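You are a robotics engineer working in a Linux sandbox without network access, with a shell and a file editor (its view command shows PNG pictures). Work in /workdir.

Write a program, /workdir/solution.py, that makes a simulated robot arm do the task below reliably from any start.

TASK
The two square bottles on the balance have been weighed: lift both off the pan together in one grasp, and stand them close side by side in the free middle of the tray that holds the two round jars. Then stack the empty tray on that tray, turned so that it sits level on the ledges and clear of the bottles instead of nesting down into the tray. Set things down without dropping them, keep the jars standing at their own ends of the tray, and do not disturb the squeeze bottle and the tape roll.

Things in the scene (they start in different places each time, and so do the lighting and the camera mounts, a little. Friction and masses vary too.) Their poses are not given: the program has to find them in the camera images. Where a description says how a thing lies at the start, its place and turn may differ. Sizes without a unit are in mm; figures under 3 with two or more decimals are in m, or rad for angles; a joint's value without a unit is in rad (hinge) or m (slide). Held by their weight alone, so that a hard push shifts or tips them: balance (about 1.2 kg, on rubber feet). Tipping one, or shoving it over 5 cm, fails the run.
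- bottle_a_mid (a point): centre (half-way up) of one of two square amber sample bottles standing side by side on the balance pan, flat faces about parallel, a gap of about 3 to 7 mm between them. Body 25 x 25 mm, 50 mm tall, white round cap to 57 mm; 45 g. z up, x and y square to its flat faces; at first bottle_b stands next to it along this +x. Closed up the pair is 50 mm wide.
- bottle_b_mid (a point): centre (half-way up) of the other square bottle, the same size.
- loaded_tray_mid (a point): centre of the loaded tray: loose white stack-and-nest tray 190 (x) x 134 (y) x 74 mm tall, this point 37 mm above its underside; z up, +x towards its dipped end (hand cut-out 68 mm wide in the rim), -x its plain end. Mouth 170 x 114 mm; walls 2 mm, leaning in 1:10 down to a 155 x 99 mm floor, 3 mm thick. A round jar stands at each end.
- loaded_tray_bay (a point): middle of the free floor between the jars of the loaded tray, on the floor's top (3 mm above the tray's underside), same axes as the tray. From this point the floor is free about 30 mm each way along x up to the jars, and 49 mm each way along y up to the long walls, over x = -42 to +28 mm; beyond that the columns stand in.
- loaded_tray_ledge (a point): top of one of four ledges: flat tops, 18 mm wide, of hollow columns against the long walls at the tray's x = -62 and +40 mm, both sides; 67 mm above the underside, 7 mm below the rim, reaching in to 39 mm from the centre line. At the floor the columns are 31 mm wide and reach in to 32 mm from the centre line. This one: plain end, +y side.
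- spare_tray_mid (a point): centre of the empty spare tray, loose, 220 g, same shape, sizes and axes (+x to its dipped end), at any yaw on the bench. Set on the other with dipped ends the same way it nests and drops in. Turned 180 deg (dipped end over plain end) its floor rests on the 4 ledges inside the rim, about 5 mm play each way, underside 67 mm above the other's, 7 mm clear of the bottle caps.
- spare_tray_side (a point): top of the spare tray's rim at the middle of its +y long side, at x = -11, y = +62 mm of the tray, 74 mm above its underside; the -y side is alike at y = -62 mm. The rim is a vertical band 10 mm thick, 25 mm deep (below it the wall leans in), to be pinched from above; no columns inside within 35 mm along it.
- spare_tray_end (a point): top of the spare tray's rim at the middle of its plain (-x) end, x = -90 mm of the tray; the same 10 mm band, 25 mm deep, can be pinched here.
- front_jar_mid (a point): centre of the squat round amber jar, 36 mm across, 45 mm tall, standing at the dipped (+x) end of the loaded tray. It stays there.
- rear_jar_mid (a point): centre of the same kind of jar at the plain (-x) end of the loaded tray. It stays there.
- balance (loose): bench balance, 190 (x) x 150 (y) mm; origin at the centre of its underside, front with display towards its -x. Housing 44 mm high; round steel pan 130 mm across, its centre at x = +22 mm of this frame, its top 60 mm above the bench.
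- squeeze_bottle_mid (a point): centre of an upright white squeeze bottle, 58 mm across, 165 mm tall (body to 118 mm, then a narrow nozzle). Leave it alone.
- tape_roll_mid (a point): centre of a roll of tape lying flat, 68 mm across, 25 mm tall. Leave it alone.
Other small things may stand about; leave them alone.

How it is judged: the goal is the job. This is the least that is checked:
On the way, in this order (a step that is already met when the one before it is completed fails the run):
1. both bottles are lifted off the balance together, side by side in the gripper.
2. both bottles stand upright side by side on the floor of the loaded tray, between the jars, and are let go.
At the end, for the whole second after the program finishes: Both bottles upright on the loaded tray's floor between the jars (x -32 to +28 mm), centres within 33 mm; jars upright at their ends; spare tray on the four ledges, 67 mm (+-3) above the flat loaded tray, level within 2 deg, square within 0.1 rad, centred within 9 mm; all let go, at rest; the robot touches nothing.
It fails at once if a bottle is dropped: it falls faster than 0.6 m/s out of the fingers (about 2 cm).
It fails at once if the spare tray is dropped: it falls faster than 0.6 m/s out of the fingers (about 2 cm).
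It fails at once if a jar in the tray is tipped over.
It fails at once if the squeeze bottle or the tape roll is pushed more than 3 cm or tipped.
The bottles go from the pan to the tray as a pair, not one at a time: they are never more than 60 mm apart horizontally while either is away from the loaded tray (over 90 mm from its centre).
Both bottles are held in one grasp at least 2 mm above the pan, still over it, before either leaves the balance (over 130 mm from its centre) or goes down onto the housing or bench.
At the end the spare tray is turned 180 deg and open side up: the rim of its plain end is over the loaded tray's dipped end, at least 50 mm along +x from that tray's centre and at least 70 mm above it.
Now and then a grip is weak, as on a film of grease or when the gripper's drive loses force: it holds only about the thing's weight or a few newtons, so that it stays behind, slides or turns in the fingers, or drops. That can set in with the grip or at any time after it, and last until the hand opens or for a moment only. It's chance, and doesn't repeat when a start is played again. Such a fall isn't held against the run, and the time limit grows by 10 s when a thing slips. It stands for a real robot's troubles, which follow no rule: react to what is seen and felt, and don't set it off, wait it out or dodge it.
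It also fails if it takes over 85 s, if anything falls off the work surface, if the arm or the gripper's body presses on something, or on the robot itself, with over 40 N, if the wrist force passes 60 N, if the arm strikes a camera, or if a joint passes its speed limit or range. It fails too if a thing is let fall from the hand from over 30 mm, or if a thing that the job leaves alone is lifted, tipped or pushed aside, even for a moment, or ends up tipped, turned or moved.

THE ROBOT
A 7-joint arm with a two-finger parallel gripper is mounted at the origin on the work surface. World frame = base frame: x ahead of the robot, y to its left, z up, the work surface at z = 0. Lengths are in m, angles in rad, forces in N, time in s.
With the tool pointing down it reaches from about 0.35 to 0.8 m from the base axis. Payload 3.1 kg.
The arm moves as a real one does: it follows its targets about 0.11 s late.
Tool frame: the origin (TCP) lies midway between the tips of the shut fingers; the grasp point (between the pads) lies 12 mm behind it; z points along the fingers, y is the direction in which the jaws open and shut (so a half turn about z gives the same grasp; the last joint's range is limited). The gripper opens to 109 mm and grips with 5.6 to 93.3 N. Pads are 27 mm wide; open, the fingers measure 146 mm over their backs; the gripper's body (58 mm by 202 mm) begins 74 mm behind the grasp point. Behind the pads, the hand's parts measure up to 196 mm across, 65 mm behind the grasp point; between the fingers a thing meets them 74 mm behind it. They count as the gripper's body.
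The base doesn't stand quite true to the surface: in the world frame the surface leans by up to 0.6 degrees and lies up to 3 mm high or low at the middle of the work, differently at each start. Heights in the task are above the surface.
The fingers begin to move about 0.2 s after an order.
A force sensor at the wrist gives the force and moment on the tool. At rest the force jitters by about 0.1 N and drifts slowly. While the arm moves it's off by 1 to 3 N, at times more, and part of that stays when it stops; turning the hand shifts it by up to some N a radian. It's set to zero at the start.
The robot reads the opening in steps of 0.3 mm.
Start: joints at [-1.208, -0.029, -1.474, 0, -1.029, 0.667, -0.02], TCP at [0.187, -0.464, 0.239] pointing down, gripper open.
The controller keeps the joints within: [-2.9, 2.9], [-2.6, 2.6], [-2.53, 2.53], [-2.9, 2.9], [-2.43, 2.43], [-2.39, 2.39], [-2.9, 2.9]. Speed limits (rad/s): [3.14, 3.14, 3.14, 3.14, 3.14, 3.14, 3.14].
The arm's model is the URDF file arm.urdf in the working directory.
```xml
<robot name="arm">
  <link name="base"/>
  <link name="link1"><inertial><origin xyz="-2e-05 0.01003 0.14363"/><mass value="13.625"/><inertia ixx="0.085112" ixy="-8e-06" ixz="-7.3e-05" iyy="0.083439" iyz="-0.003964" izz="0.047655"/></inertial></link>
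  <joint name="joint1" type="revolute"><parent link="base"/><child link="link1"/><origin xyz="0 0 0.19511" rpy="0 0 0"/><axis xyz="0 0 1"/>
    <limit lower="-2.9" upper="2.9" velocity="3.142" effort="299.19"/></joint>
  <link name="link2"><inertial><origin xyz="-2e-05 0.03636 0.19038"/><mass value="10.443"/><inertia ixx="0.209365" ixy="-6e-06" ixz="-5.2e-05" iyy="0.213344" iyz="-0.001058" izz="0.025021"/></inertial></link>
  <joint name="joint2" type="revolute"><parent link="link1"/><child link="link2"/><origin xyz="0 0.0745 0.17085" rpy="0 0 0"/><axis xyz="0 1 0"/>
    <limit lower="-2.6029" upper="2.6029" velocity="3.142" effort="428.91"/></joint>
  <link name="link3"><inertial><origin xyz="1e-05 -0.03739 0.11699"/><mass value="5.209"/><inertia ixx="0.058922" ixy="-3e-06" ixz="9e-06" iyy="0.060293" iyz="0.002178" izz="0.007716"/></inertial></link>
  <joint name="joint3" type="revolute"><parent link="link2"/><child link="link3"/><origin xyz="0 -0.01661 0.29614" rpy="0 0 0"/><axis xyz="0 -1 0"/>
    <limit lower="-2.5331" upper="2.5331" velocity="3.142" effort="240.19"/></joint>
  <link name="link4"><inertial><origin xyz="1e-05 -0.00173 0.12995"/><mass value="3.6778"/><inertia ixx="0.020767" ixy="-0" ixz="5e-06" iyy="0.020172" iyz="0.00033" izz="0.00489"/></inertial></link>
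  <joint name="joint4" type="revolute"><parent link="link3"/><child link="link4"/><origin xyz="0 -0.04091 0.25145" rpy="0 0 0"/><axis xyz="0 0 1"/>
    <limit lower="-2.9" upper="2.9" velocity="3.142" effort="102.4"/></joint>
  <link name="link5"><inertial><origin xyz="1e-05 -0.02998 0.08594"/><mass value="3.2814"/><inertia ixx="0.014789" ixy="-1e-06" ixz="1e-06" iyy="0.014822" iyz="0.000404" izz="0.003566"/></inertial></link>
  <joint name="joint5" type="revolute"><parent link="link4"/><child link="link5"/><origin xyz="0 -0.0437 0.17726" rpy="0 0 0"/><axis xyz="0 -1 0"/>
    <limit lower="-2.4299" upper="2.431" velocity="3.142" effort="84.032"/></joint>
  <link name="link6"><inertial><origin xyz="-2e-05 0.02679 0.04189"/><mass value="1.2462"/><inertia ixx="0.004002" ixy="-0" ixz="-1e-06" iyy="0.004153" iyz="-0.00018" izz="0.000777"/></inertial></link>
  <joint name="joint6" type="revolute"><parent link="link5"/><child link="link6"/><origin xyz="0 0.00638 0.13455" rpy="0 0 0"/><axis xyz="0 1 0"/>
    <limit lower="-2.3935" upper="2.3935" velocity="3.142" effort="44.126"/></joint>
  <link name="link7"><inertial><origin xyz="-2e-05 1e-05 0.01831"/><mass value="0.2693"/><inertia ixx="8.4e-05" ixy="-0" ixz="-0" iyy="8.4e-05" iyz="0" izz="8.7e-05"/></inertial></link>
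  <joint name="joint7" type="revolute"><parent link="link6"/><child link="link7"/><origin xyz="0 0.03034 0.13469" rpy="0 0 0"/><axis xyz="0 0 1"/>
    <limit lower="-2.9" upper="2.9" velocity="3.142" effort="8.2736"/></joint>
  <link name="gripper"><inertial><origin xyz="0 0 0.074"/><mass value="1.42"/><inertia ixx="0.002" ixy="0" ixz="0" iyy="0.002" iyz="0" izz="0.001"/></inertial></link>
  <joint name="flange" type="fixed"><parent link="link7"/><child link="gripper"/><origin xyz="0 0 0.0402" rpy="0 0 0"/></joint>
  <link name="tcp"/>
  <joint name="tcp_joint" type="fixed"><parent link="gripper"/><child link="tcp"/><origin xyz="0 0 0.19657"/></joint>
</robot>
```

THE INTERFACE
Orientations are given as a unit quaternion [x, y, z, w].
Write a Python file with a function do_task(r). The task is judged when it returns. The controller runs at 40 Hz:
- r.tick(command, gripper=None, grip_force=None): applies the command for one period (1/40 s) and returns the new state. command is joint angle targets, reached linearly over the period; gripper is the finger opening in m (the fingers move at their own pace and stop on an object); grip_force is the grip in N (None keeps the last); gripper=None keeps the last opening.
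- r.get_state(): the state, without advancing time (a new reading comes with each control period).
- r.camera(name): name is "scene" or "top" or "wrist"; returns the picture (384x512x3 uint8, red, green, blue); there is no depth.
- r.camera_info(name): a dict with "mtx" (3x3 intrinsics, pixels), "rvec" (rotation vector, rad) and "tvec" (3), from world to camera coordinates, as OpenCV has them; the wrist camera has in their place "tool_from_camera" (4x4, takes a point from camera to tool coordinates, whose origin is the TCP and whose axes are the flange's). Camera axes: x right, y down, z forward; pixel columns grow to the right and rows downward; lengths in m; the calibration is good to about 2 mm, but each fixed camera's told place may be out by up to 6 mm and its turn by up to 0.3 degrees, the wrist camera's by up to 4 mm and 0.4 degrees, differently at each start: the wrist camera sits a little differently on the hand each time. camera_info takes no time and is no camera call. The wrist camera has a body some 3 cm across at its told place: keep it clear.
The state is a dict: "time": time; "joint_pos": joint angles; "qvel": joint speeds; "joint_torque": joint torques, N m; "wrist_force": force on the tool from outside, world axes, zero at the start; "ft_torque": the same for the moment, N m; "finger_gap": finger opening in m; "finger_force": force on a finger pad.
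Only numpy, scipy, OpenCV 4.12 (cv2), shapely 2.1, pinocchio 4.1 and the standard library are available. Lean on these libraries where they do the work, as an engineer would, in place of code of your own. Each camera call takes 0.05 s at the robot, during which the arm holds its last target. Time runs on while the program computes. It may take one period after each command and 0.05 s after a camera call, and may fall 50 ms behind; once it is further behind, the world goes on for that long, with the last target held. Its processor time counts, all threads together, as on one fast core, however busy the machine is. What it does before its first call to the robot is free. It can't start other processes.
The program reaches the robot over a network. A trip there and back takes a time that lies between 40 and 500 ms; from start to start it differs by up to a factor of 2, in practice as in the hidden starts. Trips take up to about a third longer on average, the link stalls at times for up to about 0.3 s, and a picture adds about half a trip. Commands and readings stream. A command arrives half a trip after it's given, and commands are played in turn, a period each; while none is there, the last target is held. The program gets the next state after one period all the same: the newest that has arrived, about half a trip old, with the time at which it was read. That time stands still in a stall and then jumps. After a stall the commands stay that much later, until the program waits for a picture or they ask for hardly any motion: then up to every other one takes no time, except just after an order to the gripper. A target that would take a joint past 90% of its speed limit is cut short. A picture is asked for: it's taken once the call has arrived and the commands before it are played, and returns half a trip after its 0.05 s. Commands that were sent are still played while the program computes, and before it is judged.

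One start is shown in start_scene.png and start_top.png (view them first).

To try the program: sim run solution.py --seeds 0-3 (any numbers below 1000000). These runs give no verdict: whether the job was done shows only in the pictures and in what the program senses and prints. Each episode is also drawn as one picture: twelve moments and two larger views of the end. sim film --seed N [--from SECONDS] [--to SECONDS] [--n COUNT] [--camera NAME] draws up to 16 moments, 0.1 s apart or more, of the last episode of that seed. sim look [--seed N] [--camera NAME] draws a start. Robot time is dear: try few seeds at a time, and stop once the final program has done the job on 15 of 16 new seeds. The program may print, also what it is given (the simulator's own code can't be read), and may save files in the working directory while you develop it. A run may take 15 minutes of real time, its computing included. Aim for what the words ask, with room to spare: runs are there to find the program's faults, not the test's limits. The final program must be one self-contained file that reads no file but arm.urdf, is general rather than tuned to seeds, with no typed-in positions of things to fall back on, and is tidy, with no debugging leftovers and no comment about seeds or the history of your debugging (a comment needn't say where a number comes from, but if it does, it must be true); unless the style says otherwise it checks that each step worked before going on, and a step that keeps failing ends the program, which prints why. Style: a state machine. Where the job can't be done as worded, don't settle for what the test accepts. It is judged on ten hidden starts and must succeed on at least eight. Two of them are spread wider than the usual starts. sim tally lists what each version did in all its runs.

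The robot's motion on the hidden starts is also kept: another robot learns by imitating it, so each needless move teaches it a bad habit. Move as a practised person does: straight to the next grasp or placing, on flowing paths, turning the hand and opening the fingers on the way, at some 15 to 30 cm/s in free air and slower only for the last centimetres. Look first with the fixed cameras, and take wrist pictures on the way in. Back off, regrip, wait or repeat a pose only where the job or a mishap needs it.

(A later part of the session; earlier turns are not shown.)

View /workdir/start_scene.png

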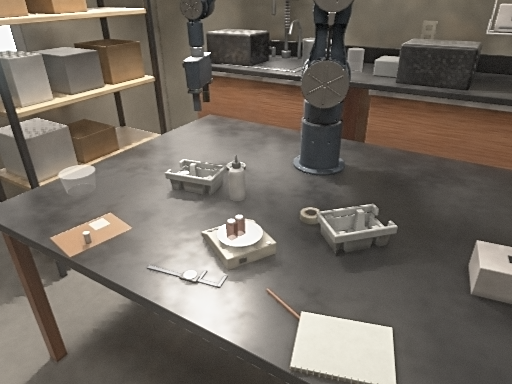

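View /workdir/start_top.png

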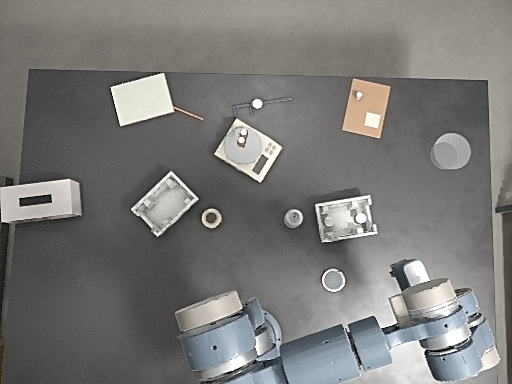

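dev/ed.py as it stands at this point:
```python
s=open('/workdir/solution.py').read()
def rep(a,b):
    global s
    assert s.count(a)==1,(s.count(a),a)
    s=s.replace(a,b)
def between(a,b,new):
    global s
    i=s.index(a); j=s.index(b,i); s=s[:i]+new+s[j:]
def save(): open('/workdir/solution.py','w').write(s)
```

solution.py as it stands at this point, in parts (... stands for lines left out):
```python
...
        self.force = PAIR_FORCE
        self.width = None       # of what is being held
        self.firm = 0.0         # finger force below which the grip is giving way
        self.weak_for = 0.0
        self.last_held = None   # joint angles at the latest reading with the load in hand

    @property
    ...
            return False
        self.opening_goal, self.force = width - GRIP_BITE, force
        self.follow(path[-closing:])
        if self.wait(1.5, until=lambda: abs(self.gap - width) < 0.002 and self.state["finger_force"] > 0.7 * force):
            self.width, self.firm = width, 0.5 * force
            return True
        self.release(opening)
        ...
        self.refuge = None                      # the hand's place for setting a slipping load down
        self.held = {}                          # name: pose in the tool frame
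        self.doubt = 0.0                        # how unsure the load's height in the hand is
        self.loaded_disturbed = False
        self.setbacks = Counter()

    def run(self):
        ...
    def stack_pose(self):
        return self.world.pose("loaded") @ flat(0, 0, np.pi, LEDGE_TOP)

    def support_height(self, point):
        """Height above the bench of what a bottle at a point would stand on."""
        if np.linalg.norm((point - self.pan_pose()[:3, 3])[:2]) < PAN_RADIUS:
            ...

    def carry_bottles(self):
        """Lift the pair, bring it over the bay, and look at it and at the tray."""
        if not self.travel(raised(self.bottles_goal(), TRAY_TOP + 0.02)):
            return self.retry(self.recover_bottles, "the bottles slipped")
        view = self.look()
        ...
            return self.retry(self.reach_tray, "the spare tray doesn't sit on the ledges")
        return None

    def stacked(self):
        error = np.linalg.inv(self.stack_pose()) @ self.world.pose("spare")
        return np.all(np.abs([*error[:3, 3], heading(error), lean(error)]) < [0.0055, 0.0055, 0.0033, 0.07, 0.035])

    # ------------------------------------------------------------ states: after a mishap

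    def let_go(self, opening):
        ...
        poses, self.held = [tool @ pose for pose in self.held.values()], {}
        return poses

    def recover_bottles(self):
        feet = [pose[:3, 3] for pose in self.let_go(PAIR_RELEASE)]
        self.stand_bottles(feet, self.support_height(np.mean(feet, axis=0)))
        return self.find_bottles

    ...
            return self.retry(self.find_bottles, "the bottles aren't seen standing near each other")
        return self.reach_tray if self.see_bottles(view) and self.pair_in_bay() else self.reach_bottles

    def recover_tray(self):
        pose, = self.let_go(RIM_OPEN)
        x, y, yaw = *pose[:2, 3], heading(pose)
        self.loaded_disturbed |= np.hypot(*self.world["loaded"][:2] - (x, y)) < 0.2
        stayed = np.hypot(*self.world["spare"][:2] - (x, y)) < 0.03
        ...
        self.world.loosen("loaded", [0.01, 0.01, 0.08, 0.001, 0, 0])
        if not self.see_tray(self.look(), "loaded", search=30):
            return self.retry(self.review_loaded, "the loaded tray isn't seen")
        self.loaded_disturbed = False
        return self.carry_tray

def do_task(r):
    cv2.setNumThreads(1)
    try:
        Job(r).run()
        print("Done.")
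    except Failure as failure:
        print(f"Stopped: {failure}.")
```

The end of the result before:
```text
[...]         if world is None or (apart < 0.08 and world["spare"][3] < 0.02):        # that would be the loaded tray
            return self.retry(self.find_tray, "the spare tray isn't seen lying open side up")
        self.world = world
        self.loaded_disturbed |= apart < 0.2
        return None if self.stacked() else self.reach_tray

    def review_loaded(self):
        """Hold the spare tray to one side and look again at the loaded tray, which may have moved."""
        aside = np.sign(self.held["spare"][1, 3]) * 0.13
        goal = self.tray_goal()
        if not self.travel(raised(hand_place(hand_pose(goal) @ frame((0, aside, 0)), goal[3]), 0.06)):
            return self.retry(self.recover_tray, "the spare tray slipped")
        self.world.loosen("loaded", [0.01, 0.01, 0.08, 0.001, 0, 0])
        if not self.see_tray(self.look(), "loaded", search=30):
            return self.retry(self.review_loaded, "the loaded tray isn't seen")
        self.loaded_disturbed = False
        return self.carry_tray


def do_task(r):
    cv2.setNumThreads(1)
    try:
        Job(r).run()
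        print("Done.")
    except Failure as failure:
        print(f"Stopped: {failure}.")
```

```bash
cd /workdir; python - <<'E'
import sys; sys.path.insert(0,'dev')
from ed import *
rep('''        if self.wait(1.5, until=lambda: abs(self.gap - width) < 0.002 and self.state["finger_force"] > 0.7 * force):
''','''        self.wait(1.5, until=lambda: self.gap < width + 0.002)
        if self.wait(0.4, until=lambda: abs(self.gap - width) < 0.002 and self.state["finger_force"] > 0.7 * force):
''')
between("    def stacked(self):","    # ------------------------------------------------------------ states: after","")
rep('''    def support_height(''','''    def stack_error(self):
        """How far the spare tray is from its seat on the ledges: x, y, z, turn and lean."""
        error = np.linalg.inv(self.stack_pose()) @ self.world.pose("spare")
        return np.array([*error[:3, 3], heading(error), lean(error)])

    def stacked(self):
        return np.all(np.abs(self.stack_error()) < [0.0055, 0.0055, 0.0033, 0.07, 0.035])

    def support_height(''')
rep('''    try:
        Job(r).run()
        print("Done.")
    except Failure as failure:
        print(f"Stopped: {failure}.")
''','''    job = Job(r)
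    try:
        job.run()
    except Failure as failure:
        print(f"Stopped: {failure}.")
    else:
        x, y, z = job.stack_error()[:3] * 1000
        print(f"Done: the bottles stand in the bay, and the spare tray is seen ({x:.1f}, {y:.1f}, {z:.1f}) mm "
              "from its seat on the ledges.")
''')
rep("        self.weak_for = 0.0\n","        self.weak_for = 0.0     # how long it has been giving way\n")
rep('''    def recover_bottles(self):
''','''    def recover_bottles(self):
        """Free the hand and work out where the bottles should have ended up."""
''')
rep('''    def recover_tray(self):
''','''    def recover_tray(self):
        """Free the hand; take the tray again if it stayed behind, or else go and find it."""
''')
rep("        self.loaded_disturbed = False\n        self.setbacks","        self.loaded_disturbed = False           # whether the loaded tray may have been moved\n        self.setbacks")
rep("        if not self.travel(raised(self.bottles_goal(), TRAY_TOP + 0.02)):","        if not self.travel(raised(self.bottles_goal(), TRAY_TOP + 0.02)):")
save()
import ast,re,collections
s=open('solution.py').read(); t=ast.parse(s)
names=[n.name for n in ast.walk(t) if isinstance(n,(ast.FunctionDef,ast.ClassDef))]+[x.id for n in t.body if isinstance(n,ast.Assign) for g in n.targets for x in ast.walk(g) if isinstance(x,ast.Name)]
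print('unused',[n for n in names if len(re.findall(r'\b'+n+r'\b',s))<2],'long',[i+1 for i,l in enumerate(s.split('\n')) if len(l)>120],len(s.split('\n')))
E
sed -n '1,/^class Arm/p' solution.py | head -420
```

```bash
cd /workdir; sed -n '421,640p' solution.py
```

```text
unused ['do_task', '__getitem__', '__call__'] long [] 1289
"""Move two bottles from the balance into the loaded tray, then stack the spare tray on it.

The fixed cameras give rough places; a wrist picture on the way in to each grasp and placing
makes them exact. Models of the things' edges are fitted to the pictures, and one Gaussian
estimate (`World`) ties things, bench and cameras together. `Job` is the state machine.
"""
import copy
import itertools
from collections import Counter

import cv2
import numpy as np
import pinocchio as pin
import shapely
from scipy.interpolate import CubicHermiteSpline
from scipy.linalg import eigvalsh
from scipy.optimize import approx_fprime

# ---------------------------------------------------------------- sizes (m)

TRAY_X, TRAY_Y, TRAY_TOP = 0.095, 0.067, 0.074      # half sizes, and height of the rim
RIM_WIDTH, RIM_DEPTH, RIM_ROUND = 0.010, 0.025, 0.002
TRAY_FLOOR, DIP_HALF = 0.003, 0.034
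LEDGE_XS, LEDGE_Y, LEDGE_HALF, LEDGE_TOP = (-0.062, 0.040), 0.039, 0.009, 0.067
JAR_X, JAR_RADIUS, JAR_TOP = 0.049, 0.018, 0.048
BALANCE_X, BALANCE_Y, BALANCE_TOP = 0.095, 0.075, 0.044
BALANCE_KNEE, BALANCE_FRONT = -0.045, 0.022         # from this x the housing slopes down to this height
PAN_X, PAN_RADIUS, PAN_TOP = 0.022, 0.065, 0.060
BOTTLE_WIDTH, CAP_RADIUS, CAP_TOP = 0.025, 0.0105, 0.057
SQUEEZE_RADIUS, SQUEEZE_SHOULDER, SQUEEZE_NECK, SQUEEZE_TOP = 0.029, 0.118, 0.016, 0.165
PAD_HALF, FINGER_THICK = 0.0135, 0.0185
BODY_X, BODY_Y, BODY_START = 0.029, 0.101, 0.077    # the hand's body, and its distance behind the TCP
WORK_CENTRE = np.array([0.55, 0.0])
WORK_RADII = (0.25, 0.90)                           # things are looked for this far from the base

# ---------------------------------------------------------------- motion and grips

PERIOD = 1 / 40
SPEED, ACCELERATION = 0.27, 0.9
NEAR_SPEED, NEAR_ACCELERATION = 0.15, 0.55          # the last stretch down to a thing
TURN_SPEED, TURN_ACCELERATION = 1.5, 4.5
CREEP_SPEED, TOUCH_FORCE = 0.007, 4.0
FINGER_SPEED = 0.06
WRIST_RANGE, JOINT_SPEED = 2.8, 2.5
HEADROOM, ELBOW_ROOM = 0.018, 0.02                  # kept clear above and beside things on the way
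PICTURE_AGE = 0.095                                 # a picture is older than the reading that follows it
PIXEL_NOISE = 1.0

GRIP_BITE, FULL_FORCE = 0.004, 90.0                 # the fingers are sent this far into what they grip
PAIR_WIDTH, PAIR_FORCE = 2 * BOTTLE_WIDTH, 20.0
PAIR_ROOM, PAIR_RELEASE = 0.016, 0.060              # opening beyond the pair's width; opening to let go
PAIR_HOLDS = (0.022, 0.033)                         # fingertips above the bottles' feet: usual, and high
BAY_X = -0.002
RIM_OPEN, RIM_FORCE, RIM_HOLD = 0.024, 60.0, 0.053
TRIES = 4
BOTTLES = ("bottle_a", "bottle_b")


class Failure(Exception):
    """The job can't go on."""


# ---------------------------------------------------------------- geometry

def frame(position=(0, 0, 0), turn=(0, 0, 0)):
    """4x4 transform from a position and a rotation vector."""
    out = np.eye(4)
    out[:3, :3] = pin.exp3(np.array(turn, float))
    out[:3, 3] = position
    return out


def flat(x, y, yaw, z=0.0):
    return frame((x, y, z), (0, 0, yaw))


def apply(transform, points):
    return np.asarray(points) @ transform[:3, :3].T + transform[:3, 3]


def heading(transform):
    return np.arctan2(transform[1, 0], transform[0, 0])


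def lean(transform):
    """Angle between a frame's z axis and the vertical."""
    return np.arccos(min(1.0, abs(transform[2, 2])))


def wrap(angle):
    return (angle + np.pi) % (2 * np.pi) - np.pi


def corners(xs, ys, zs):
    return np.array(list(itertools.product(xs, ys, zs)))


def shadow(points):
    """Outline of a set of points (or of several sets) seen from above."""
    return shapely.convex_hull(shapely.multipoints(np.asarray(points)[..., :2]))


UP = np.array([0.0, 0.0, 1.0])
DOWN = frame(turn=(np.pi, 0, 0))
FLIPS = (np.eye(4), flat(0, 0, np.pi))              # as is, and turned half round
TRAY_BOX = corners((-TRAY_X, TRAY_X), (-TRAY_Y, TRAY_Y), (0, TRAY_TOP))
BALANCE_BOX = corners((-BALANCE_X, BALANCE_X), (-BALANCE_Y, BALANCE_Y), (0, PAN_TOP))
BOTTLE_BOX = corners(*[(-BOTTLE_WIDTH / 2, BOTTLE_WIDTH / 2)] * 2, (0, CAP_TOP))
BODY_BOX = corners((-BODY_X, BODY_X), (-BODY_Y, BODY_Y), (-BODY_START,))


def finger_box(gap):
    return corners((-PAD_HALF, PAD_HALF), (-gap / 2 - FINGER_THICK, gap / 2 + FINGER_THICK), (0,))


def hand_pose(place):
    """The tool's pose at a place, which is x, y, z, yaw and two small tilts away from pointing down."""
    x, y, z, yaw, *tilt = place
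    return flat(x, y, yaw, z) @ frame(turn=(*tilt, 0)) @ DOWN


def hand_place(pose, near):
    """The place of a tool pose, with its yaw within a half turn of `near`."""
    yaw = near + wrap(heading(pose) - near)
    for _ in range(3):
        tilt = pin.log3((flat(0, 0, -yaw) @ pose @ DOWN)[:3, :3])
        yaw += tilt[2]
    return np.array([*pose[:3, 3], yaw, *tilt[:2]])


def wrist_angle(place):
    """The last joint's angle at a place."""
    return np.pi + np.arctan2(place[1], place[0]) - place[3]


def hand_places(pose):
    """The places that give a tool pose with the last joint within its range."""
    place = hand_place(pose, np.pi + np.arctan2(pose[1, 3], pose[0, 3]))
    return [place] if abs(wrist_angle(place)) < WRIST_RANGE else []


def raised(place, height, axis=UP):
    return place + np.r_[height * axis, 0, 0, 0]


def finger_axis(place):
    """The direction from the fingertips back along the fingers."""
    return -hand_pose(place)[:3, 2]


# ---------------------------------------------------------------- edge models
# A model has one row per edge point: position (3), direction along the edge (3), rounding
# radius, and depth of the face below it. In a picture the brighter side is on the left.

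def line(a, b, step=0.005, radius=0.0, face=0.0):
    a, b = np.array(a, float), np.array(b, float)
    length = np.linalg.norm(b - a)
    n = max(2, round(length / step))
    points = a + np.outer((np.arange(n) + 0.5) / n, b - a)
    return np.c_[points, np.tile([*(b - a) / length, radius, face], (n, 1))]


def outline(points, **options):
    return np.vstack([line(a, b, **options) for a, b in zip(points, points[1:])])


def rectangle(x0, x1, y0, y1, z):
    return outline([(x0, y0, z), (x1, y0, z), (x1, y1, z), (x0, y1, z), (x0, y0, z)])


def circle(z, radius, n=24, dark=False):
    angles = np.arange(n) * 2 * np.pi / n
    c, s, zero, sense = np.cos(angles), np.sin(angles), np.zeros(n), -1 if dark else 1
    return np.c_[radius * c, radius * s, zero + z, -sense * s, sense * c, zero, zero, zero]


def moved(model, transform):
    return np.c_[apply(transform, model[:, :3]), model[:, 3:6] @ transform[:3, :3].T, model[:, 6:]]


def rim_edges():
    x, y, z = TRAY_X - RIM_ROUND, TRAY_Y - RIM_ROUND, TRAY_TOP - RIM_ROUND
    return outline([(x, DIP_HALF, z), (x, y, z), (-x, y, z), (-x, -y, z), (x, -y, z), (x, -DIP_HALF, z)],
                   radius=RIM_ROUND, face=RIM_DEPTH - 2 * RIM_ROUND)


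def ledge_edges():
    y, wall, z = LEDGE_Y, LEDGE_Y + 0.014, LEDGE_TOP
    paths = []
    for x in LEDGE_XS:
        a, b = x - LEDGE_HALF, x + LEDGE_HALF
        paths += [[(a, wall, z), (a, y, z), (b, y, z), (b, wall, z)],
                  [(b, -wall, z), (b, -y, z), (a, -y, z), (a, -wall, z)]]
    return np.vstack([outline(path, step=0.004, radius=0.00025) for path in paths])


def housing_edges():
    x, y, knee, top, low = BALANCE_X, BALANCE_Y, BALANCE_KNEE, BALANCE_TOP, BALANCE_FRONT
    return np.vstack([outline([(knee, -y, top), (x, -y, top), (x, y, top), (knee, y, top)], face=0.035),
                      outline([(knee, y, top), (-x, y, low), (-x, -y, low), (knee, -y, top)], face=0.018)])


def pad_edges(gap):
    """Tip and back of each green pad's face towards the wrist camera, in the tool frame."""
    tip, root, y, back = -0.0114, -0.0124, gap / 2, gap / 2 + 0.0089
    return np.vstack([line((tip, y + 0.001, 0), (tip, y + 0.007, 0), 0.001),
                      line((tip, -y - 0.007, 0), (tip, -y - 0.001, 0), 0.001),
                      line((tip, back, -0.002), (root, back, -0.022), 0.003),
                      line((root, -back, -0.022), (tip, -back, -0.002), 0.003)])


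def hand_boxes(gap):
    """Boxes around the parts of the hand that the wrist camera sees, in the tool frame."""
    boxes = [corners((-0.021, 0.03), (-0.13, 0.13), (-0.088, -0.12))]
    for side in (1, -1):
        inner = side * (gap / 2 - 0.001)
        boxes.append(corners((-0.015, 0.015), (inner, inner + side * 0.021), (0, -0.09)))
        boxes.append(corners((-0.018, 0.018), (inner + side * 0.012, inner + side * 0.07), (-0.075, -0.09)))
    return boxes


RIM, LEDGES, HOUSING = rim_edges(), ledge_edges(), housing_edges()
TRAY = np.vstack([RIM, LEDGES])
RIM_BAND = np.vstack([rectangle(-TRAY_X, TRAY_X, -TRAY_Y, TRAY_Y, TRAY_TOP),
                      rectangle(TRAY_X - RIM_WIDTH, RIM_WIDTH - TRAY_X, RIM_WIDTH - TRAY_Y, TRAY_Y - RIM_WIDTH,
                                TRAY_TOP)])
DISPLAY = rectangle(-0.053, -0.078, -0.010, 0.058, 0.034)
SQUEEZE_BODY = circle(SQUEEZE_SHOULDER, SQUEEZE_RADIUS, 40)
SQUEEZE = np.vstack([SQUEEZE_BODY, circle(SQUEEZE_SHOULDER, 0.013, 20, dark=True)])
# A bottle seen from its -x side, against its own amber: the cap's lower rim and the near face's foot.
BOTTLE = np.vstack([circle(0.052, 0.0101, 32)[8:25], line((-0.0113, -0.008, 0), (-0.0113, 0.008, 0), 0.0015)])


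# ---------------------------------------------------------------- pictures

def sample(image, pixels):
    points = np.asarray(pixels, np.float32)
    values = cv2.remap(image, points.reshape(len(points), -1, 2), None, cv2.INTER_LINEAR,
                       borderMode=cv2.BORDER_REPLICATE)
    return values.reshape(points.shape[:-1] + image.shape[2:])


def gradient_field(grey, blur=1.2):
    """Brightness gradient with its length squashed, so that edges count and contrast hardly does."""
    smooth = cv2.GaussianBlur(grey, (0, 0), 0.7)
    dx, dy = cv2.Sobel(smooth, -1, 1, 0, scale=1 / 8), cv2.Sobel(smooth, -1, 0, 1, scale=1 / 8)
    length = cv2.magnitude(dx, dy) + 12
    return cv2.GaussianBlur(cv2.merge([dx / length, dy / length]), (0, 0), blur)


def best_shift(field, pixels, normals, search, step=2):
    """The shift of a whole model, in pixels, that lays it best on a gradient field, and its score."""
    steps = np.arange(-search, search + 1, step)
    shifts = np.stack(np.meshgrid(steps, steps), axis=-1).reshape(-1, 2)
    scores = -np.einsum("snk,nk->s", sample(field, shifts[:, None] + pixels), normals) / len(pixels)
    return shifts[scores.argmax()], scores.max()


def find_edges(grey, pixels, normals, reach, either=False):
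    """Offset along each normal to the best bright-to-dark step (or `either` way), and whether there is one."""
    steps = np.arange(-reach - 1.5, reach + 1.6, 0.5)
    along = np.c_[-normals[:, 1], normals[:, 0]]
    probes = pixels[:, None] + steps[:, None] * normals[:, None]
    profile = sum(sample(grey, probes + k * along[:, None]) for k in (-1, 0, 1)) / 3
    fall = (profile[:, :-4] + profile[:, 1:-3] - profile[:, 3:-1] - profile[:, 4:]) / 3
    fall = np.abs(fall) if either else fall
    before, at, after, steps = fall[:, :-2], fall[:, 1:-1], fall[:, 2:], steps[3:-3]
    peaks = (at > 5) & (at >= before) & (at >= after)
    offsets = steps + 0.25 * (after - before) / np.maximum(2 * at - before - after, 1e-3)
    best = np.arange(len(at)), (peaks * at * np.exp(-0.5 * (steps / reach) ** 2)).argmax(axis=1)
    return offsets[best] * peaks[best], peaks[best]


class View:
    """A picture with its camera. A wrist picture also has the tool's pose and the finger gap."""

    def __init__(self, name, image, info, tool=None, gap=None):
        self.name, self.image, self.mtx, self.tool, self.gap = name, image, np.array(info["mtx"]), tool, gap
        self.grey = cv2.cvtColor(image, cv2.COLOR_RGB2GRAY).astype(np.float32)
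        if tool is None:
            self.mount = np.linalg.inv(frame(np.ravel(info["tvec"]), np.ravel(info["rvec"])))
            self.pose, self.hand = self.mount, []
        else:
            self.mount = np.array(info["tool_from_camera"])
            self.pose, self.hand = tool @ self.mount, [apply(tool, box) for box in hand_boxes(gap)]

    def project(self, points, pose=None):
        """Pixels and depths of world points."""
        pose = self.pose if pose is None else pose
        local = (np.asarray(points) - pose[:3, 3]) @ pose[:3, :3] @ self.mtx.T
        return local[..., :2] / local[..., 2:], local[..., 2]

    def project_edges(self, model, pose=None):
        """Pixels of edge points given in the world, and the normals towards their darker side."""
        pixels, depth = self.project(model[:, :3], pose)
        along = self.project(model[:, :3] + 1e-4 * model[:, 3:6], pose)[0] - pixels
        normals = np.c_[-along[:, 1], along[:, 0]] / np.linalg.norm(along, axis=1)[:, None]
        return pixels + normals * (self.mtx[0, 0] * model[:, 6] / depth)[:, None], normals

    def uncovered(self, covers):
        """Mask of the picture outside the outlines of some point sets."""
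        mask = np.zeros(self.grey.shape, np.uint8)
        mask[3:-3, 3:-3] = 255
        for points in covers:
            cv2.fillConvexPoly(mask, cv2.convexHull(self.project(points)[0].round().astype(np.int32)), 0)
        return mask

    def visible(self, model, covers):
        """Which edge points are in the picture, uncovered, and without a face showing beside them."""
        pixels, normals = self.project_edges(model)
        keep = sample(self.uncovered(covers), pixels) == 255
        if self.tool is not None:
            face = self.project(model[:, :3] - np.outer(model[:, 7], UP))[0] - self.project(model[:, :3])[0]
            keep &= (face * normals).sum(axis=1) < 1.5
        return keep

    def edge_strength(self, model):
        """Brightness step across each edge point, squashed into -1..1."""
        pixels, normals = self.project_edges(model)
        step = sample(self.grey, pixels - normals) - sample(self.grey, pixels + normals)
        return step / (np.abs(step) + 30)

    def best_strength(self, model, poses):
        """Mean edge strength of a model at the best of some poses."""
        strengths = self.edge_strength(np.vstack([moved(model, pose) for pose in poses]))
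        return strengths.reshape(len(poses), -1).mean(axis=1).max()

    def match_scores(self, image, model, poses):
        """How well a model lies on an image's edges, the hand's left out, at each of many poses."""
        field = gradient_field(image) * (self.uncovered(self.hand) > 0)[..., None]
        pixels, normals = self.project_edges(np.vstack([moved(model, pose) for pose in poses]))
        slopes = sample(field, pixels.reshape(len(poses), -1, 2))
        return np.abs((slopes * normals.reshape(slopes.shape)).sum(axis=2)).mean(axis=1)

    def greenness(self):
        """An image in which the finger pads are bright, however they are lit."""
        red, green, blue = cv2.split(self.image.astype(np.float32))
        return cv2.GaussianBlur(8 * green - 4 * (red + blue), (0, 0), 0.8)

    def paleness(self):
        """An image in which amber glass is dark, however it is lit."""
        red, green, _ = cv2.split(self.image.astype(np.float32))
        return cv2.GaussianBlur(np.minimum(4 * (green - red), 10), (0, 0), 0.6)


class Finder:
    """Finds a flat outline anywhere on the bench by correlating it with a plan view."""
    CELL, ORIGIN, SHAPE = 0.004, np.array([0.0, -0.8]), (400, 256)

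    def __init__(self, model, yaws):
        self.height, self.yaws, self.spectra = model[:, 2].mean(), yaws, []
        for yaw in yaws:
            turned = moved(model, flat(0, 0, yaw))
            cells = np.round(turned[:, :2] / self.CELL).astype(int)
            template = np.zeros((*self.SHAPE, 2), np.float32)
            np.add.at(template, (cells[:, 1], cells[:, 0]), np.c_[-turned[:, 4], turned[:, 3]] / len(model))
            self.spectra.append(cv2.dft(template))
        self.places = np.dstack(np.meshgrid(*map(np.arange, self.SHAPE[::-1]))) * self.CELL + self.ORIGIN
        radius = np.linalg.norm(self.places, axis=2)
        self.outside = (radius < WORK_RADII[0]) | (radius > WORK_RADII[1])

    def search(self, view, count, apart):
        """The best `count` matches, at least `apart` from each other, as (score, x, y, yaw)."""
        plan = sample(view.grey, view.project(np.dstack([self.places, np.full(self.SHAPE, self.height)]))[0])
        spectrum = cv2.dft(gradient_field(plan, 0.7))
        best, best_yaw = np.zeros(self.SHAPE, np.float32), np.zeros(self.SHAPE, np.float32)
        for yaw, template in zip(self.yaws, self.spectra):
            score = cv2.idft(cv2.mulSpectrums(spectrum, template, 0, conjB=True), flags=cv2.DFT_SCALE)[..., 0]
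            best_yaw[score > best] = yaw
            np.maximum(best, score, out=best)
        best[self.outside] = 0
        found = []
        for _ in range(count):
            cell = np.unravel_index(best.argmax(), best.shape)
            found.append((best[cell], *self.places[cell], best_yaw[cell]))
            cv2.circle(best, (int(cell[1]), int(cell[0])), round(apart / self.CELL), 0, -1)
        return found


def nudges(xs, ys):
    return [frame(shift) for shift in corners(xs, ys, [0])]


def ledge_evidence(view, pose):
    """How clearly a tray's ledges show where `pose` puts them. They tell its two ends apart."""
    slack = (-0.002, 0, 0.002)
    return view.best_strength(LEDGES, [pose @ n for n in nudges(slack, slack)])


def jar_evidence(view, pose):
    """How clearly a round lid shows at each end of a tray."""
    lid = circle(JAR_TOP, JAR_RADIUS - 0.001)
    shifts = nudges(np.linspace(-0.006, 0.006, 5), np.linspace(-0.009, 0.009, 7))
    return np.mean([view.best_strength(lid, [pose @ flat(x, 0, 0) @ n for n in shifts]) for x in (JAR_X, -JAR_X)])


def squeeze_evidence(top, scene, x, y):
    """How much a round thing is like the squeeze bottle: white from above, with tall upright sides."""
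    ring = apply(flat(x, y, 0), circle(SQUEEZE_SHOULDER, SQUEEZE_RADIUS - 0.006)[:, :3])
    red, _, blue = sample(top.image, top.project(ring)[0]).mean(axis=0)
    facing = flat(x, y, np.arctan2(y - scene.pose[1, 3], x - scene.pose[0, 3]))
    r, low, high = SQUEEZE_RADIUS, 0.06, 0.105
    sides = np.vstack([line((0, -r, low), (0, -r, high)), line((0, r, high), (0, r, low))])
    upright = scene.best_strength(sides, [facing @ n for n in nudges([0], np.linspace(-0.021, 0.021, 15))])
    return 0.3 * upright - 2 * (red - blue) / (red + blue)


def find_caps(view, base, radius, apart):
    """The best pair of white caps on amber bottles on the frame `base`, at most `apart`; or None."""
    cell = 0.001
    axis = np.arange(-radius, radius + cell / 2, cell)
    places = apply(base, np.dstack([*np.meshgrid(axis, axis), np.full((len(axis),) * 2, CAP_TOP)]))
    plan = sample(view.image, view.project(places)[0]).astype(np.float32)
    r = np.hypot(*np.mgrid[-16:17, -16:17]) * cell
    disc, ring = r < CAP_RADIUS - 0.002, (r > CAP_RADIUS + 0.001) & (r < CAP_RADIUS + 0.005)
    amber = (plan[..., 0] - plan[..., 1] - 4).clip(0, 25)
    score = cv2.filter2D(plan[..., 2] - 4 * amber, -1, disc / disc.sum() - ring / ring.sum())
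    peaks = np.argwhere((score == cv2.dilate(score, np.ones((9, 9)))) & (score > 30))
    peaks = sorted(map(tuple, peaks), key=lambda peak: -score[peak])[:12]
    pairs = [(a, b) for a, b in itertools.combinations(peaks, 2)
```

```text
             if 0.022 < np.linalg.norm(places[a] - places[b]) < apart]
    return [places[peak] for peak in max(pairs, key=lambda pair: score[pair[1]])] if pairs else None


# ---------------------------------------------------------------- estimate of the world

class World:
    """Gaussian estimate of the things' places, the bench plane and the cameras' mounting errors."""

    def __init__(self):
        self.mean, self.cov, self.slots = np.zeros(0), np.zeros((0, 0)), {}
        self.start("bench", np.zeros(3), [0.002, 0.006, 0.006])
        self.start("wrist", np.zeros(6), [0.002] * 3 + [0.003] * 3)
        self.start("top", np.zeros(6), [0.0035] * 3 + [0.003] * 3)
        self.start("sway", np.zeros(6), np.full(6, 1e-3))       # of the tool, at the latest wrist picture

    def __getitem__(self, name):
        return self.mean[self.slots[name]]

    def start(self, name, mean, sigma):
        """Start one part of the estimate, forgetting what was known of it."""
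        if name not in self.slots:
            self.slots[name] = len(self.mean) + np.arange(len(mean))
            self.mean, self.cov = np.pad(self.mean, (0, len(mean))), np.pad(self.cov, (0, len(mean)))
        slot = self.slots[name]
        self.mean[slot] = mean
        self.cov[slot, :] = self.cov[:, slot] = 0
        self.cov[slot, slot] = np.square(sigma)

    def stand(self, name, x, y, yaw, z=0.0, spread=0.01, rise=0.0003, tilt=1e-4):
        """Start a thing's estimate: x, y, yaw, height, roll and pitch on the bench."""
        self.start(name, [x, y, yaw, z, 0, 0], [spread, spread, 0.1, rise, tilt, tilt])

    def loosen(self, name, sigma):
        """Allow that a thing has moved a little."""
        self.cov[self.slots[name], self.slots[name]] += np.square(sigma)

    def set_yaw(self, name, yaw):
        self.mean[self.slots[name][2]] = yaw

    def turn_round(self, name):
        slot = self.slots[name]
        self.mean[slot[2]] += np.pi
        self.mean[slot[4:]] *= -1
        self.cov[slot[4:], :] *= -1
        self.cov[:, slot[4:]] *= -1

    def part(self, name, mean):
        return (self.mean if mean is None else mean)[self.slots[name]]

    def offset(self, name, mean=None):
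        values = self.part(name, mean)
        return frame(values[:3], values[3:])

    def bench(self, mean=None):
        z, roll, pitch = self.part("bench", mean)
        return frame((*WORK_CENTRE, z), (roll, pitch, 0)) @ frame((*-WORK_CENTRE, 0))

    def pose(self, name, mean=None):
        x, y, yaw, z, roll, pitch = self.part(name, mean)
        return self.bench(mean) @ flat(x, y, yaw, z) @ frame(turn=(roll, pitch, 0))

    def tool(self, view, mean=None):
        return view.tool @ self.offset("sway", mean)

    def camera(self, view, mean=None):
        mount = view.mount @ self.offset(view.name, mean)
        return mount if view.tool is None else self.tool(view, mean) @ mount

    def fit(self, view, names, edges, covers=(), image=None, search=0, reaches=(5, 3, 2, 2), need=0.4,
            either=False):
        """Match a model to a picture and update the estimate.

        `edges(mean)` gives the model in the world and `names` are the things it depends on. `covers`
        are point sets that hide it, and `search` is how many pixels it may be off as a whole. Returns
        the share of edges that fit, in the worst direction; 0, and no update, if that is below `need`."""
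        image = view.grey if image is None else image
        used = np.concatenate([self.slots[name] for name in (view.name, "sway", "bench", *names)])
        view.pose = self.camera(view)
        keep = view.visible(edges(self.mean), covers)
        if keep.sum() < 12:
            return 0.0

        def predict(change):
            mean = self.mean.copy()
            mean[used] += change
            return view.project_edges(edges(mean)[keep], self.camera(view, mean))

        before = self.cov[np.ix_(used, used)]
        prior, change = np.linalg.inv(before), np.zeros(len(used))
        pixels, normals = predict(change)
        shift = best_shift(gradient_field(image), pixels, normals, search)[0] if search else np.zeros(2)
        for turn, reach in enumerate(reaches):
            if turn == 0 or reach > 2:
                jacobian = approx_fprime(change, lambda c: (predict(c)[0] * normals).sum(axis=1), 1e-6)
            error, found = find_edges(image, pixels + shift, normals, reach, either)
            miss = normals @ shift + error + jacobian @ change
            for softness in (1.0, 0.5, 0.3, 0.3):
                weight = found / (1 + (error / (softness * reach)) ** 2) ** 2 / PIXEL_NOISE ** 2
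                information = prior + jacobian.T * weight @ jacobian
                change = np.linalg.solve(information, jacobian.T @ (weight * miss))
                error = miss - jacobian @ change
            (pixels, normals), shift = predict(change), np.zeros(2)
        matched = normals[found & (np.abs(error) < 0.9)]
        share = eigvalsh(matched.T @ matched, normals.T @ normals + 1e-6 * np.eye(2))[0]
        if share < need:
            return 0.0
        gain = self.cov[:, used] @ prior
        self.mean = self.mean + gain @ change
        self.cov = self.cov - gain @ (before - np.linalg.inv(information)) @ gain.T
        self.cov = (self.cov + self.cov.T) / 2
        view.pose = self.camera(view)
        return share

    def fit_standing(self, view, names, model, covers=(), **options):
        return self.fit(view, names, lambda mean: np.vstack([moved(model, self.pose(name, mean)) for name in names]),
                        [*view.hand, *covers], **options)

    def fit_held(self, view, held, model, image, shift, need):
        """Where things sit in the hand, near where `held` has them (`shift` along x); None if not there."""
        slips = ["slip_" + name for name in held]
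        for slip in slips:
            self.start(slip, np.zeros(6), [shift, 0.0003, 0.0015, 0.005, 0.012, 0.004])

        def poses(mean=None):
            return {name: self.offset(slip, mean) @ held[name] for name, slip in zip(held, slips)}

        def edges(mean):
            return np.vstack([moved(model, self.tool(view, mean) @ pose) for pose in poses(mean).values()])

        found = self.fit(view, slips, edges, view.hand, image, reaches=(4, 2, 2), need=need, either=True)
        return poses() if found else None

    def find_slipped(self, view, held, model, image):
        """The likeliest poses of held things, had they slid or turned between the pads."""
        moves = [frame((0, 0, -0.01), (0, turn, 0)) @ frame((0, 0, 0.01 + slide))
                 for slide, turn in itertools.product(np.arange(0, 0.025, 0.002), np.arange(-12, 13) * 0.03)]
        tool = self.tool(view)
        return {name: moves[view.match_scores(image, model, [tool @ move @ pose for move in moves]).argmax()] @ pose
                for name, pose in held.items()}

    def fit_pads(self, view):
        """Correct the wrist camera's mounting from where the finger pads show."""
        pads = pad_edges(view.gap)
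        return self.fit(view, [], lambda mean: moved(pads, self.tool(view, mean)), image=view.greenness(), search=10,
                        reaches=(3, 2, 2))

    def with_fallen_tray(self, view, name):
        """A copy of the estimate fitted to a tray that may lie raised or askew; None if none fits."""
        x, y, yaw = self[name][:3]
        field, bench, guesses = gradient_field(view.grey, 2.0), self.bench(), []
        tilts = np.linspace(-0.45, 0.45, 7)
        for z, roll, pitch in itertools.product(np.linspace(0, 0.075, 6), tilts, tilts):
            turned = flat(0, 0, yaw) @ frame(turn=(roll, pitch, 0))
            if z + apply(turned, TRAY_BOX)[:, 2].min() > -0.015:
                origin = np.array([x, y]) - TRAY_TOP * turned[:2, 2]
                band = moved(RIM_BAND[::3], bench @ frame((*origin, z)) @ turned)
                shift, score = best_shift(field, *view.project_edges(band), 30, 4)
                move = view.pose[:2, :2] @ shift * view.project(band[:, :3])[1].mean() / view.mtx[0, 0]
                guesses.append((score, [*origin + move, yaw, z, roll, pitch]))
        fits = []
        for (_, guess), turn in itertools.product(sorted(guesses, reverse=True)[:4], (False, True)):
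            trial = copy.deepcopy(self)
            trial.start(name, guess, [0.01, 0.01, 0.1, 0.015, 0.15, 0.15])
            if turn:
                trial.turn_round(name)
            fits.append((trial.fit_standing(view, [name], TRAY, search=6, reaches=(8, 5, 3, 2, 2), need=0.6), trial))
        share, trial = max(fits, key=lambda fit: fit[0])
        return trial if share else None


# ---------------------------------------------------------------- motion

class Stroke:
    """Progress from 0 to 1 over a distance and a turn, with smooth ramps of speed at both ends."""

    def __init__(self, distance, turn=0.0, speed=SPEED, acceleration=ACCELERATION):
        distance, turn = abs(distance) + 1e-6, abs(turn) + 1e-6
        push = min(acceleration / distance, TURN_ACCELERATION / turn, 100.0) * 2 / np.pi
        self.rate = min(speed / distance, TURN_SPEED / turn, np.sqrt(push))
        self.ramp = self.rate / push
        self.duration = 1 / self.rate + self.ramp

    def __call__(self, time):
        return self.rate * (self.run_up(time) - self.run_up(time - 1 / self.rate))

    def run_up(self, time):
        ramping = np.clip(time, 0, self.ramp)
        return (ramping - self.ramp / np.pi * np.sin(np.pi * ramping / self.ramp)) / 2 + np.maximum(time - self.ramp, 0)

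    def times(self, progress):
        """When each amount of progress is reached."""
        times = np.linspace(0, self.duration, 100)
        return np.interp(progress, self(times), times)


def track(start, goal, progress):
    """Places along the way across: straight, but bowed outwards where that would pass near the base."""
    share = np.asarray(progress)[:, None]
    places = start + share * (goal - start)
    ends = np.array([start[:2], goal[:2]])
    radii, angles = np.linalg.norm(ends, axis=1), np.arctan2(ends[:, 1], ends[:, 0])
    angle = angles[0] + share * (angles[1] - angles[0])
    arc = (radii[0] + share * (radii[1] - radii[0])) * np.c_[np.cos(angle), np.sin(angle)]
    nearest = shapely.LineString(ends).distance(shapely.Point(0, 0))
    bow = np.clip((min(0.40, radii.min()) - nearest) / (radii.min() - nearest + 1e-6), 0, 1)
    places[:, :2] += bow * (arc - places[:, :2])
    return places


def lowest_heights(places, parts, obstacles):
    """The least TCP height between successive places at which `parts` of the hand clear the obstacles."""
    poses = [hand_pose(place) for place in places]
    heights = np.zeros(len(places) - 1)
    for part in parts:
        points = np.array([apply(pose, part) for pose in poses])
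        swept = shadow(np.concatenate([points[:-1], points[1:]], axis=1))
        hang = (places[:, 2] - points[..., 2].min(axis=1)).max()
        for shape, top in obstacles:
            near = shapely.dwithin(swept, shape, ELBOW_ROOM)
```

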